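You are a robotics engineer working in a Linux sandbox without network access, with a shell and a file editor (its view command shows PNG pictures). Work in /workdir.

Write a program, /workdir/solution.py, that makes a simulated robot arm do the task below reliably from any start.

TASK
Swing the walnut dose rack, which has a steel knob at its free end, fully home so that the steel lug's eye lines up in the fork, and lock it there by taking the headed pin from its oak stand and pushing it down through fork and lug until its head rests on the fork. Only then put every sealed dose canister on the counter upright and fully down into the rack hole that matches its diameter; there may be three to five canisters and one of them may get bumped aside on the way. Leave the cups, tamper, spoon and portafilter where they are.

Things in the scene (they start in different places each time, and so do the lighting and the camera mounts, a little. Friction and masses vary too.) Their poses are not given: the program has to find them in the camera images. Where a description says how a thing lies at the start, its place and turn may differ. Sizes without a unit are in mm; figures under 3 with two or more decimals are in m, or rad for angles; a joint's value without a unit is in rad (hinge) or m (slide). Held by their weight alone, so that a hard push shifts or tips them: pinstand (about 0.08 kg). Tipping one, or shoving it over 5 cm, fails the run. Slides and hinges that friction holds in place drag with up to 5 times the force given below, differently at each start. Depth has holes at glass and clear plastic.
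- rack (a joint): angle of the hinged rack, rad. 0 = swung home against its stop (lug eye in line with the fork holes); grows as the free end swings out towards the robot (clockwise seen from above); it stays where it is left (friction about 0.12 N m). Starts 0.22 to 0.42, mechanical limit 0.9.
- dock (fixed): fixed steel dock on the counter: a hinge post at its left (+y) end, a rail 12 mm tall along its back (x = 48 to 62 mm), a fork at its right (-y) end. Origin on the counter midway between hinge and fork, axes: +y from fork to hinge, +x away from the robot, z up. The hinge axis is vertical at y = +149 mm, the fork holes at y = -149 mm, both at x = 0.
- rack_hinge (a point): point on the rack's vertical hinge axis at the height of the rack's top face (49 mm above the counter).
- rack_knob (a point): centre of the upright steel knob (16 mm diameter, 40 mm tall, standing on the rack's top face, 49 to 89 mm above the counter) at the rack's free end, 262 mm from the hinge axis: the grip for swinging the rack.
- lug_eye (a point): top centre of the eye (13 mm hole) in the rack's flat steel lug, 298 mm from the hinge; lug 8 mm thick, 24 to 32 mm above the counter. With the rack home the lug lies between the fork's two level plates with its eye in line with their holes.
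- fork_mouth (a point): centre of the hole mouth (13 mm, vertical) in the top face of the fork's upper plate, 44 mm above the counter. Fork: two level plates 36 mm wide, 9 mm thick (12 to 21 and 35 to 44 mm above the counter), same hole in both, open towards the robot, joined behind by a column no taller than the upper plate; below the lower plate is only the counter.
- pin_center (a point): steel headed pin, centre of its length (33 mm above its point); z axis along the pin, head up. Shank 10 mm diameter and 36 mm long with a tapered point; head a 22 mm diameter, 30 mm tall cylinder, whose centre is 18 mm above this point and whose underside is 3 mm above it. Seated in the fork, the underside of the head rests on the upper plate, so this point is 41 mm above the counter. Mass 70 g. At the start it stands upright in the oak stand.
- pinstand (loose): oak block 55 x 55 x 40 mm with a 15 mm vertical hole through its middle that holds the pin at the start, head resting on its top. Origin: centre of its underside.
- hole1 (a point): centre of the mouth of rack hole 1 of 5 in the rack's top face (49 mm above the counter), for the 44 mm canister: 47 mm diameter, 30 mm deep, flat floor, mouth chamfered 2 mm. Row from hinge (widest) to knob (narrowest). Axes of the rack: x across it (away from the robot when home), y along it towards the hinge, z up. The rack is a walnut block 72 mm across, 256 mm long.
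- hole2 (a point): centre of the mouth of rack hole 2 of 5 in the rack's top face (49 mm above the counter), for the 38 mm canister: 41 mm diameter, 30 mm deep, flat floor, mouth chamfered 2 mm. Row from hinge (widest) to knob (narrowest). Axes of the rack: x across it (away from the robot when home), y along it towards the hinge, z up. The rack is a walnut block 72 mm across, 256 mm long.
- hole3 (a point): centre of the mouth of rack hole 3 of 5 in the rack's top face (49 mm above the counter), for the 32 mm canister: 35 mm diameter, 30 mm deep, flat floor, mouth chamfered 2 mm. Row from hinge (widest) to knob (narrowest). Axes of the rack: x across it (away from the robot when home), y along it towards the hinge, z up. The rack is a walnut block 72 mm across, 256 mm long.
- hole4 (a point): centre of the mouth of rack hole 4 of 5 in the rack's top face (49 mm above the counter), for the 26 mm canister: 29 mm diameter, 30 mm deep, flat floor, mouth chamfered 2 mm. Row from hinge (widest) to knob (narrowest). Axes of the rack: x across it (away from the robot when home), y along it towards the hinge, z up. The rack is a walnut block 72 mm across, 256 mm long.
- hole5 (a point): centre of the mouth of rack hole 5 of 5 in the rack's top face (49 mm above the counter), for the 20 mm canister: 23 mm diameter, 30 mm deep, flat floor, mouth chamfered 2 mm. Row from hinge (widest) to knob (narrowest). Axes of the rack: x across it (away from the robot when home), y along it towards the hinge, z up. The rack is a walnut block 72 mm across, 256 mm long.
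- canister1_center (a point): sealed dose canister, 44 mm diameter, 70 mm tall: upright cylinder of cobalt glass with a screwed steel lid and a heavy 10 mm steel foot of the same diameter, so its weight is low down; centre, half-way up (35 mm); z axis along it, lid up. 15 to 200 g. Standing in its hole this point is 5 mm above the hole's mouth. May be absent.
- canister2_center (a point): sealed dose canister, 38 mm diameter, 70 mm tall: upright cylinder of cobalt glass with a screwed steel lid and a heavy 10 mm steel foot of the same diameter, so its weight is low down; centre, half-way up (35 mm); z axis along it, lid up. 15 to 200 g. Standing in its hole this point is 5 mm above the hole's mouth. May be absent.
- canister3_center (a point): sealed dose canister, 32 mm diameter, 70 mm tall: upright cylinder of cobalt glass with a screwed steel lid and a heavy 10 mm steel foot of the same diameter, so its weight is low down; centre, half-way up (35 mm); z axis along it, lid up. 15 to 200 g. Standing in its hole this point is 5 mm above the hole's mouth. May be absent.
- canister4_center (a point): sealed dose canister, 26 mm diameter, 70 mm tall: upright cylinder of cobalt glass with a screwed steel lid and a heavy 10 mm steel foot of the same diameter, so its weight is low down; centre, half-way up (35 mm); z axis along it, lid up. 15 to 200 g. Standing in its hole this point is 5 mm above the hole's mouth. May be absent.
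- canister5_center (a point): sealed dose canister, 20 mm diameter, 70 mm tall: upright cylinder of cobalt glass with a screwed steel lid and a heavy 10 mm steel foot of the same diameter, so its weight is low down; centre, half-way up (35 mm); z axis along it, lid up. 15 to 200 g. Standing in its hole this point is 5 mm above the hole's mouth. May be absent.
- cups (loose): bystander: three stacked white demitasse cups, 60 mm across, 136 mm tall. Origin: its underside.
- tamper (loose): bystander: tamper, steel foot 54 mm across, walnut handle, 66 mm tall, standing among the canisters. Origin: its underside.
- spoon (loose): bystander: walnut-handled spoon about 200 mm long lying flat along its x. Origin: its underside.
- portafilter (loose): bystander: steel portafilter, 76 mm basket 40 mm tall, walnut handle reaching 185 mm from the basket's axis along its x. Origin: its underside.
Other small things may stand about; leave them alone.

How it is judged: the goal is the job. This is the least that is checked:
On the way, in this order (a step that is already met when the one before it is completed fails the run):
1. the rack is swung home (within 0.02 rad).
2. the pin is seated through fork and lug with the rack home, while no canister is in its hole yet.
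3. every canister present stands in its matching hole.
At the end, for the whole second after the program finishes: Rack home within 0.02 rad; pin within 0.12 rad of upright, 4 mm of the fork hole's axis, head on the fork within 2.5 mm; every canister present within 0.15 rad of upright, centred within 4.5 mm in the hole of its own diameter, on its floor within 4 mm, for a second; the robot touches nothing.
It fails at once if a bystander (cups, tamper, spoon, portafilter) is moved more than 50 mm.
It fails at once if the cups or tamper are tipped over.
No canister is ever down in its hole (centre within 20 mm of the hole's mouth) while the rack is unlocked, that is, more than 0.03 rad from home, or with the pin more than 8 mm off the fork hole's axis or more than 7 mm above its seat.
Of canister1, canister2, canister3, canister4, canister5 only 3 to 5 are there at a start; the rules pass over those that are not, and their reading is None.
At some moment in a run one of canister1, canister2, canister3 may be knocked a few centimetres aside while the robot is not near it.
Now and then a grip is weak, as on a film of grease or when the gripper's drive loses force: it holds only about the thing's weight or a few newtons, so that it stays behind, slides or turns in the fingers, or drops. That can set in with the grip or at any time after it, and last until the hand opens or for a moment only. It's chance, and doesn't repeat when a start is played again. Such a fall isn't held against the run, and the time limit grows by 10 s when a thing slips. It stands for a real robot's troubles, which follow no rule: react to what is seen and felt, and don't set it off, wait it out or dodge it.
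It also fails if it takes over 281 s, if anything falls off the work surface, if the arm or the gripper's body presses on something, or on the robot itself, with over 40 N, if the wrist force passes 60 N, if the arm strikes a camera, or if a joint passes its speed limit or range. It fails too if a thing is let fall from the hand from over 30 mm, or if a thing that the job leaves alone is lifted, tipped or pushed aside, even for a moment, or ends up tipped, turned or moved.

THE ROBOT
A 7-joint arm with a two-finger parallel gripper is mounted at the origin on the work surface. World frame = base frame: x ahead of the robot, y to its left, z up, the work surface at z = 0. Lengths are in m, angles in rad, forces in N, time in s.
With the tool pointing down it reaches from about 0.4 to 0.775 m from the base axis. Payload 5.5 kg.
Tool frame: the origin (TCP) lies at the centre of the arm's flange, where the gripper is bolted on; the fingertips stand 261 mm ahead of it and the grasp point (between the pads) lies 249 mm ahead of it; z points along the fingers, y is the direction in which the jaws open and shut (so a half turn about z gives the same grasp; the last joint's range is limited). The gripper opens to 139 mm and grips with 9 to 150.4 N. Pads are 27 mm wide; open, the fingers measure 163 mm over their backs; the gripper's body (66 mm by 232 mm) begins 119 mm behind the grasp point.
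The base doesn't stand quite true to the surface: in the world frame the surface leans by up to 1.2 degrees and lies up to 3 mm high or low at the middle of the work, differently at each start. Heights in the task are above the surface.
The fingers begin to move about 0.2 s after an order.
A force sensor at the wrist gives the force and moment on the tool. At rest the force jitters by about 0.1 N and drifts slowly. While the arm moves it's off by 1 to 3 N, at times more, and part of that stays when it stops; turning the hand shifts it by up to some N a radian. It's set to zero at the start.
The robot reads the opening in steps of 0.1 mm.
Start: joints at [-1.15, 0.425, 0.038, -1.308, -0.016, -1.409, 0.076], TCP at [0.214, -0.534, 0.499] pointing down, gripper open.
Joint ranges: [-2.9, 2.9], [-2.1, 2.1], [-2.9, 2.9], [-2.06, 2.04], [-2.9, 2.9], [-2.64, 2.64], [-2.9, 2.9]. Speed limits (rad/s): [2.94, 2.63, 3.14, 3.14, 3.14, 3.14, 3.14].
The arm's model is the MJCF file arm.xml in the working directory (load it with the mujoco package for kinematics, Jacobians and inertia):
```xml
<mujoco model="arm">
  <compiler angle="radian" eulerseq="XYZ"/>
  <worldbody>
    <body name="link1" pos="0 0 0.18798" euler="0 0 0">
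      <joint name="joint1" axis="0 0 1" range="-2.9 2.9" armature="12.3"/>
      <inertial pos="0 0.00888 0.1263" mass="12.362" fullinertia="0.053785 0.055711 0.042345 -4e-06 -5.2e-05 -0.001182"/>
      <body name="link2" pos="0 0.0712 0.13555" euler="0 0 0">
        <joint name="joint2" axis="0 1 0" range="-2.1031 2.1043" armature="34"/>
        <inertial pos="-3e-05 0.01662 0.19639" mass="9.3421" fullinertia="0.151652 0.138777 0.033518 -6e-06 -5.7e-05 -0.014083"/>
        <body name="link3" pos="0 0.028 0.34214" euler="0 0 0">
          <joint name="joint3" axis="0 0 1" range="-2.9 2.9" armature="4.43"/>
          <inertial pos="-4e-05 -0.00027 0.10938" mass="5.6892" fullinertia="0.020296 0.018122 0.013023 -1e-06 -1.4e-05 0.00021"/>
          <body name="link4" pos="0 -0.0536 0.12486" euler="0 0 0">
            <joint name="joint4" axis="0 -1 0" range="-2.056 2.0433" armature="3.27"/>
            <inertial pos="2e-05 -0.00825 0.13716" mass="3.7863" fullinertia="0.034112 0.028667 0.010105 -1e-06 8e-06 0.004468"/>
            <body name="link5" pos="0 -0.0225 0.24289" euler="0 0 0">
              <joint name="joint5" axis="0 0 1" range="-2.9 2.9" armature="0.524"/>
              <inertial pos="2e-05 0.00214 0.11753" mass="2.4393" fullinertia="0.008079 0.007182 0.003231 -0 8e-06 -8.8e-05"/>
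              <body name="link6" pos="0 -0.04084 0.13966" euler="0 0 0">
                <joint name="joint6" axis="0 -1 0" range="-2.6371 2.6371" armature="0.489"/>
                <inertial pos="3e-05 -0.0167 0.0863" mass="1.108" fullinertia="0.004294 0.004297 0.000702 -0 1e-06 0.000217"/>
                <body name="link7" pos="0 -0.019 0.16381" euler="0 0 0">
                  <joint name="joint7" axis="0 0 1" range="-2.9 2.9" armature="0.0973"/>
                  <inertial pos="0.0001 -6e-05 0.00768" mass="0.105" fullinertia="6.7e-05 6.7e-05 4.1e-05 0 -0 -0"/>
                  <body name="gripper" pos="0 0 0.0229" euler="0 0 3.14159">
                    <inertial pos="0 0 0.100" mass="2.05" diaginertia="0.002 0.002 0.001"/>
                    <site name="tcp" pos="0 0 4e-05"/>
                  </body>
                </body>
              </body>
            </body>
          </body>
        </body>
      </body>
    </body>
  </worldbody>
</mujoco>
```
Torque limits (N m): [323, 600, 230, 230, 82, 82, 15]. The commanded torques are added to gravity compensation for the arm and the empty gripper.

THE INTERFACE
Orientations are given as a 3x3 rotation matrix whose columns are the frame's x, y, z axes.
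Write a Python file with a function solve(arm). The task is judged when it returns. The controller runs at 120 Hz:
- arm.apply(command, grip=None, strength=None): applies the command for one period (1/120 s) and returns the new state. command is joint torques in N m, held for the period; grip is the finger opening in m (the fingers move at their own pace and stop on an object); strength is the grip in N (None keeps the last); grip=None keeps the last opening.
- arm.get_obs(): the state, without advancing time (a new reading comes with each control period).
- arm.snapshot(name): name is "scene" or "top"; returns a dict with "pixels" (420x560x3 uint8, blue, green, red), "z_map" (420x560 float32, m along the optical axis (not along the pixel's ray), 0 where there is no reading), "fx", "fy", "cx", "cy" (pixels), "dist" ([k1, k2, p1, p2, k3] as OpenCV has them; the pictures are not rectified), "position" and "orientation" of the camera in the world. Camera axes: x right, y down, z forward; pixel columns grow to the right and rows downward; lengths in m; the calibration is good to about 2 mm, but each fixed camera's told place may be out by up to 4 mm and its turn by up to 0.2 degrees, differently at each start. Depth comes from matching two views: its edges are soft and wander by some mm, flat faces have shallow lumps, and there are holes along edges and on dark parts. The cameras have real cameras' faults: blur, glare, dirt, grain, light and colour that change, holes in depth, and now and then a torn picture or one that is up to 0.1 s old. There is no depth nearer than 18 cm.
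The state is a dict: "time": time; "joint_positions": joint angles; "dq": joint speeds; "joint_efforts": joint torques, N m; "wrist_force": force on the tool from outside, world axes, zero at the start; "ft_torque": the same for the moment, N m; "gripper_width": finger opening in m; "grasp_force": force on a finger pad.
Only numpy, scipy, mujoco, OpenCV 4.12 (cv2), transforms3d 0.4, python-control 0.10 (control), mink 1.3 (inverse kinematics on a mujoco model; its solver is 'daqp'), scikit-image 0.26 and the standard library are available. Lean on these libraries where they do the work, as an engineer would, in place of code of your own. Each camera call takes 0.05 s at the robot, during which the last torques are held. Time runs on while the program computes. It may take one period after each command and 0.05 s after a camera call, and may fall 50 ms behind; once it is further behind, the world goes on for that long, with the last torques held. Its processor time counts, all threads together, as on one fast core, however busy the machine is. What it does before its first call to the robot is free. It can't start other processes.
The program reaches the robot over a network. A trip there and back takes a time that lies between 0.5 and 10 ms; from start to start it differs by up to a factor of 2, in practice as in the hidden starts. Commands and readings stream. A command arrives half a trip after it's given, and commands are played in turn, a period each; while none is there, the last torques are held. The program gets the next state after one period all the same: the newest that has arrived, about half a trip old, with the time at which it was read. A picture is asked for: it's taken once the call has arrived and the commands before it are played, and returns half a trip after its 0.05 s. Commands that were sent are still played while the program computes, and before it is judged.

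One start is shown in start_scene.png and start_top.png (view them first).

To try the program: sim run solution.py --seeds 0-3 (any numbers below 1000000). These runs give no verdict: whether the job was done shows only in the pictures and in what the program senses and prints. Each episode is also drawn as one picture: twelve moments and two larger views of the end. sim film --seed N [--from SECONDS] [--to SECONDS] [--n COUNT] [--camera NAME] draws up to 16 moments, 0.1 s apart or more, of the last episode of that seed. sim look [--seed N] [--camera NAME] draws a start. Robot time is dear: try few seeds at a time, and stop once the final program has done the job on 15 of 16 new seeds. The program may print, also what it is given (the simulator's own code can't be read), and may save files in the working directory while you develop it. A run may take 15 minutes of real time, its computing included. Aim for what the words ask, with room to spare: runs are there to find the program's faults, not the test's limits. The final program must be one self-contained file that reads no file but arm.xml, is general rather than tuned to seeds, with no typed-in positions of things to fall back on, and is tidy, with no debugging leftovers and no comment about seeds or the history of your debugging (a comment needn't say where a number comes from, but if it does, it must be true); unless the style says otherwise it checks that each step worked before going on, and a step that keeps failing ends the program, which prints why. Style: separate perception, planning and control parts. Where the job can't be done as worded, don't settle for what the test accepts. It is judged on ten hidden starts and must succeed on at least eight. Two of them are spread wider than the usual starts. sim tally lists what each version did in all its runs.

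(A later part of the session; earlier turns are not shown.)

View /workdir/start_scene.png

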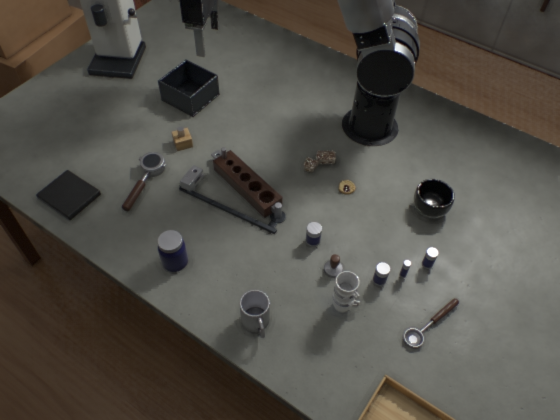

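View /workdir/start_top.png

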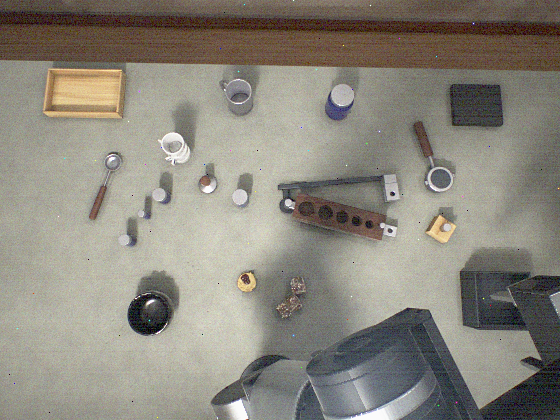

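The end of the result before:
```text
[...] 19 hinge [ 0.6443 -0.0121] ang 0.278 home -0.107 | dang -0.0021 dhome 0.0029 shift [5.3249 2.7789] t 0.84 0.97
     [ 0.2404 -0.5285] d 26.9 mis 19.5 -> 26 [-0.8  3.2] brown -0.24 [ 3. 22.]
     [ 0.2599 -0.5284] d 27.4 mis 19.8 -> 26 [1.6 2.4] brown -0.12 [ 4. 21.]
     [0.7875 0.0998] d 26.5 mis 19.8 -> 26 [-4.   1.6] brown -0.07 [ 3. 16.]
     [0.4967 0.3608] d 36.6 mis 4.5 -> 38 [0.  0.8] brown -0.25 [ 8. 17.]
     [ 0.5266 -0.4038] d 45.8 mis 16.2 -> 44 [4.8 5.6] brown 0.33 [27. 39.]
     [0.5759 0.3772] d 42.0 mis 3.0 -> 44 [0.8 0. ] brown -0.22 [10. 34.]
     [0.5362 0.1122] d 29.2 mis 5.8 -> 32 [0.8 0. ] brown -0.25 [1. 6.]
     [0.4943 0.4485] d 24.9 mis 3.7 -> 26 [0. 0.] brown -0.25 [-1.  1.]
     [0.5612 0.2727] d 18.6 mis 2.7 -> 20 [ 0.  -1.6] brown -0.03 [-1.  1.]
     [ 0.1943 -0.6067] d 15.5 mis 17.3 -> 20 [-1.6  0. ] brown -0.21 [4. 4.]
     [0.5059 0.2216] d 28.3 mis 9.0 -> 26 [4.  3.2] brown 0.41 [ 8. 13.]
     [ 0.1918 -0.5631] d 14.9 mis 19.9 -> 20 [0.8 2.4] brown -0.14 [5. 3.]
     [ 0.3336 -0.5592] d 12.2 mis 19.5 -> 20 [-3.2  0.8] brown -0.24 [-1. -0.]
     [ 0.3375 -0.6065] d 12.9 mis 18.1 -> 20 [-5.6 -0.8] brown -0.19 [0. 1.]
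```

```bash
cd /workdir; cat > dev/t2.py <<'E'
import pickle,time,sys
exec(open('src/a_head.py').read()+open('src/b_perc.py').read())
np.set_printoptions(precision=4,suppress=True)
R=pickle.load(open('data/racks.pkl','rb'));V=[]
for i in range(20):
    if i==11: continue
    d=pickle.load(open(f'data/cap{i}.pkl','rb'));ro,og,h,a,home,hs,as_=R[i];f=Frame(ro,og)
    V.append((View(d['top'],f),Rack(h,a,home),View(d['scene'],f),Rack(hs,as_,home+as_-a)))
def scan(name,fn,xs):
    o=[]
    for k in (0,2):
        s=[np.mean([v[k].edge_strength(*fn(v[k+1],x)) for v in V]) for x in xs];o.append(xs[np.argmax(s)]*1e3)
    print(name,np.round(o,2))
dx=np.arange(-.005,.005,.0001)
for a,r in zip(HOLE_ARMS,HOLE_RADII):
    for rr,z in((0,.047),(.002,.049)): scan(f'hole {a} {rr}',lambda k,x:circle(k.point(x),r+rr,z,40),a+dx)
scan('knob',lambda k,x:circle(k.point(x),.008,.089),.262+dx)
scan('knob across',lambda k,x:circle(k.point(.262,x),.008,.089),dx)
scan('eye',lambda k,x:circle(k.point(x),.0065,.032),.298+dx)
scan('eye across',lambda k,x:circle(k.point(.298,x),.0065,.032),dx)
scan('fork',lambda k,x:circle(k.point(x,0,k.home),.0065,.044),.298+dx)
scan('post',lambda k,x:circle(k.point(x),.011,.064),dx)
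scan('postz',lambda k,x:circle(k.point(0),.011,x),.064+dx*2)
scan('postr',lambda k,x:circle(k.point(0),x,.064),.011+dx)
scan('near',lambda k,x:line(k.point(x,.018),k.point(x,.034),.049,8),.018+dx)
scan('far',lambda k,x:line(k.point(x,-.018),k.point(x,-.034),.049,8),.274+dx)
for y in (-.036,.036):scan('side',lambda k,x:line(k.point(.03,x),k.point(.26,x),.049,30),y+dx)
for y in FORK_SPAN:scan('forkspan',lambda k,x:line(k.point(.285,x,k.home),k.point(.311,x,k.home),.044,30),y+dx)
arm,ac=np.mgrid[-.04:.34:.00025,-.05:.08:.00025]
ims=[np.mean([v[k].sample(v[k].colour,at_height(v[k+1].point(arm,ac,v[k+1].home if h else None),z)) for v in V],0).transpose(1,0,2)[::-1] for k,z,h in((0,.049,0),(2,.049,0),(0,.044,1))]
cv2.imwrite('data/g.png',np.vstack(ims)*1.3)
print([round(float(v[0].sample(v[0].height,at_height(v[1].hinge+.002*ring(4),.064)).mean()),4) for v in V])
E
OMP_NUM_THREADS=1 python dev/t2.py
```

View /workdir/data/g.png

```text
hole 0.0515 0 [51.6 54.2]
hole 0.0515 0.002 [52.  53.2]
hole 0.1055 0 [105.8 108.1]
hole 0.1055 0.002 [106.1 106.9]
hole 0.1535 0 [154.  156.1]
hole 0.1535 0.002 [154.3 154.9]
hole 0.1955 0 [196.1 198.2]
hole 0.1955 0.002 [196.2 196.8]
hole 0.2315 0 [232.2 233.8]
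hole 0.2315 0.002 [232.2 232.7]
knob [260.2 260.2]
knob across [-0.3  0.7]
eye [296.6 296.7]
eye across [-0.2  0.2]
fork [296.4 297.1]
post [-0.7 -2.2]
postz [61.4 60. ]
postr [9.9 9.9]
near [18.5 19.5]
far [275.1 276. ]
side [-35.4 -36.5]
side [36.2 35.7]
forkspan [-17.5 -15.8]
forkspan [56.7 57.9]
[0.0607, 0.0583, 0.0588, 0.0574, 0.0545, 0.0572, 0.059, 0.0564, 0.0583, 0.06, 0.0593, 0.057, 0.0542, 0.0595, 0.0605, 0.0572, 0.0572, 0.0607, 0.0579]
[ WARN:0@60.963] global loadsave.cpp:1063 imwrite_ Unsupported depth image for selected encoder is fallbacked to CV_8U.
```

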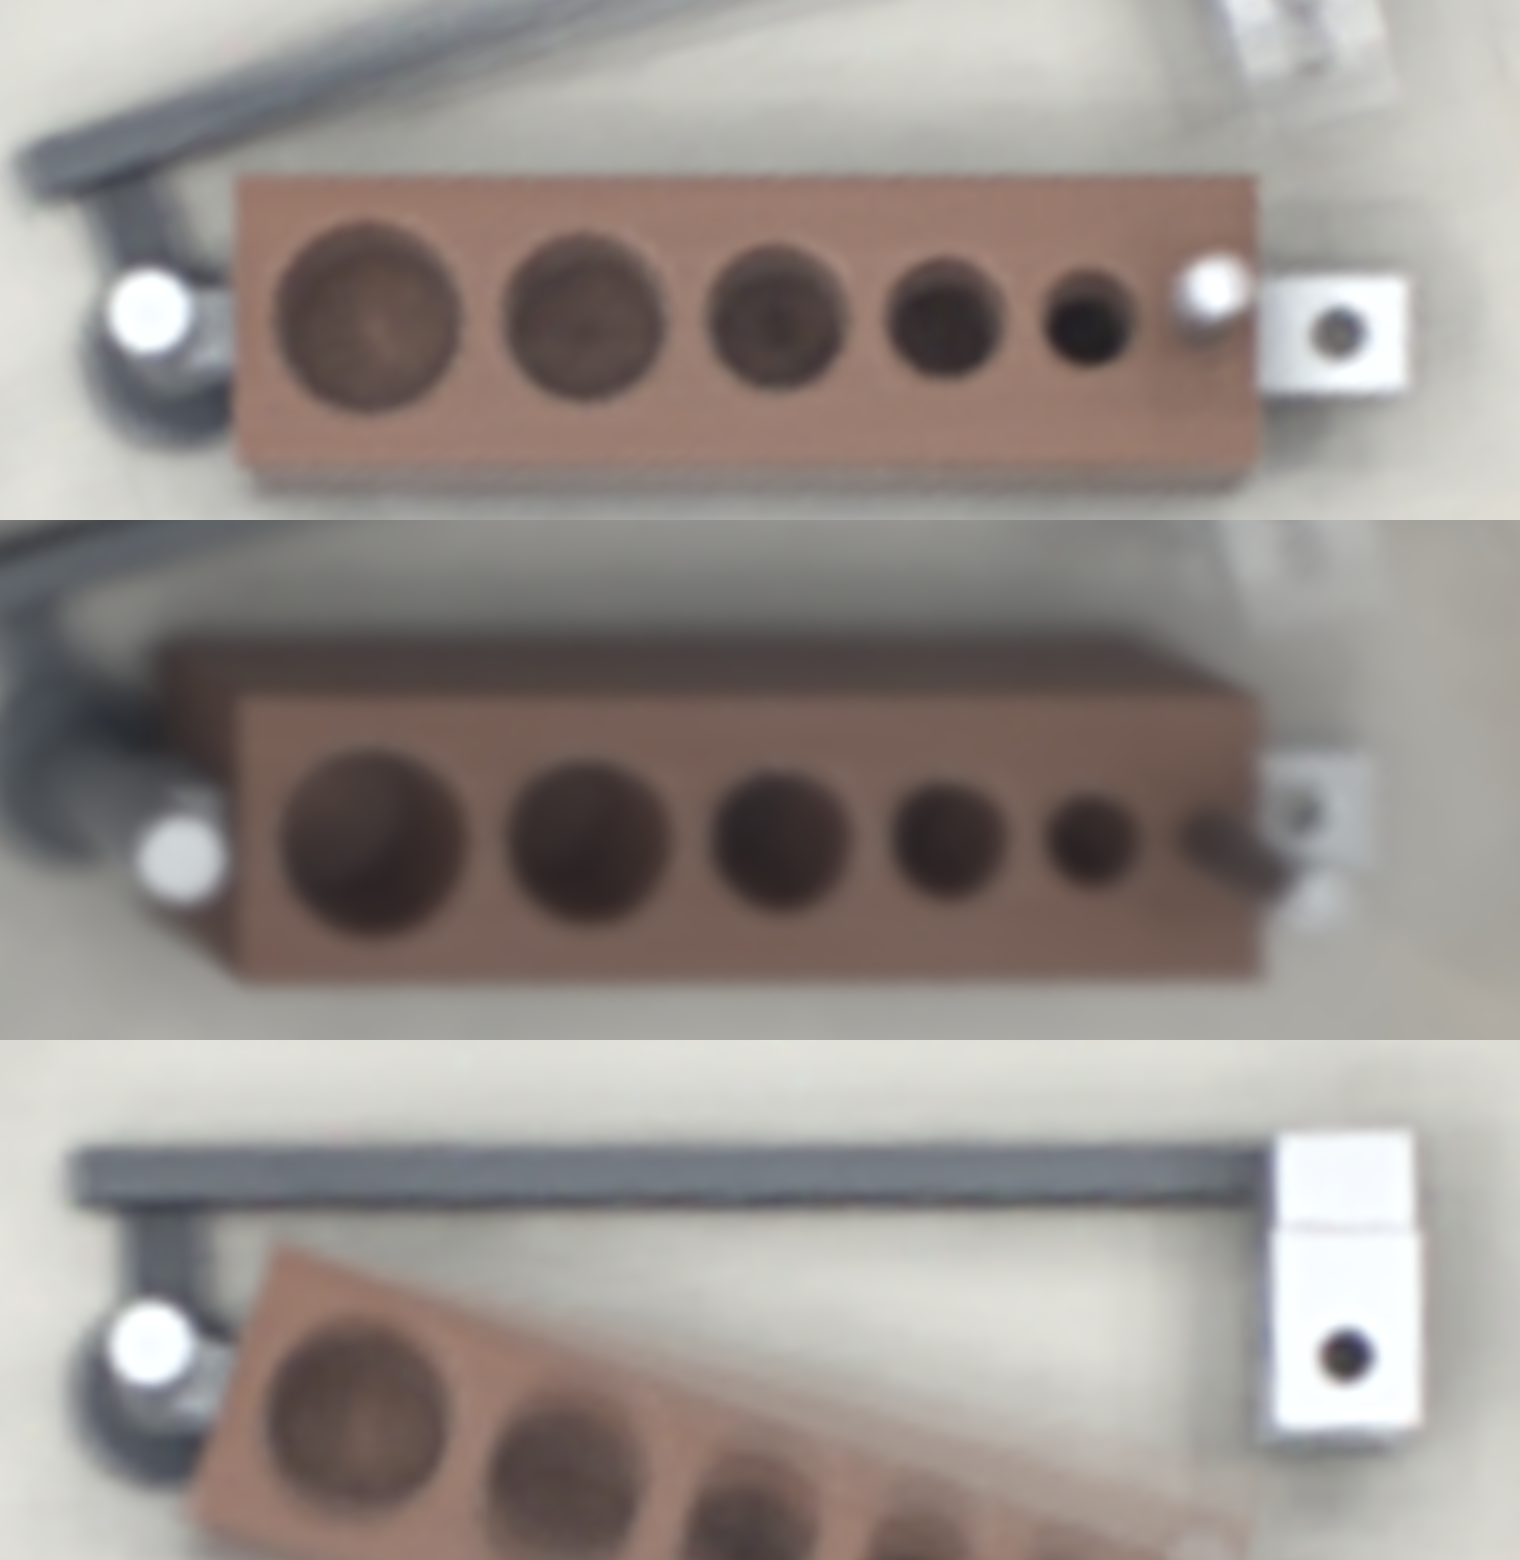

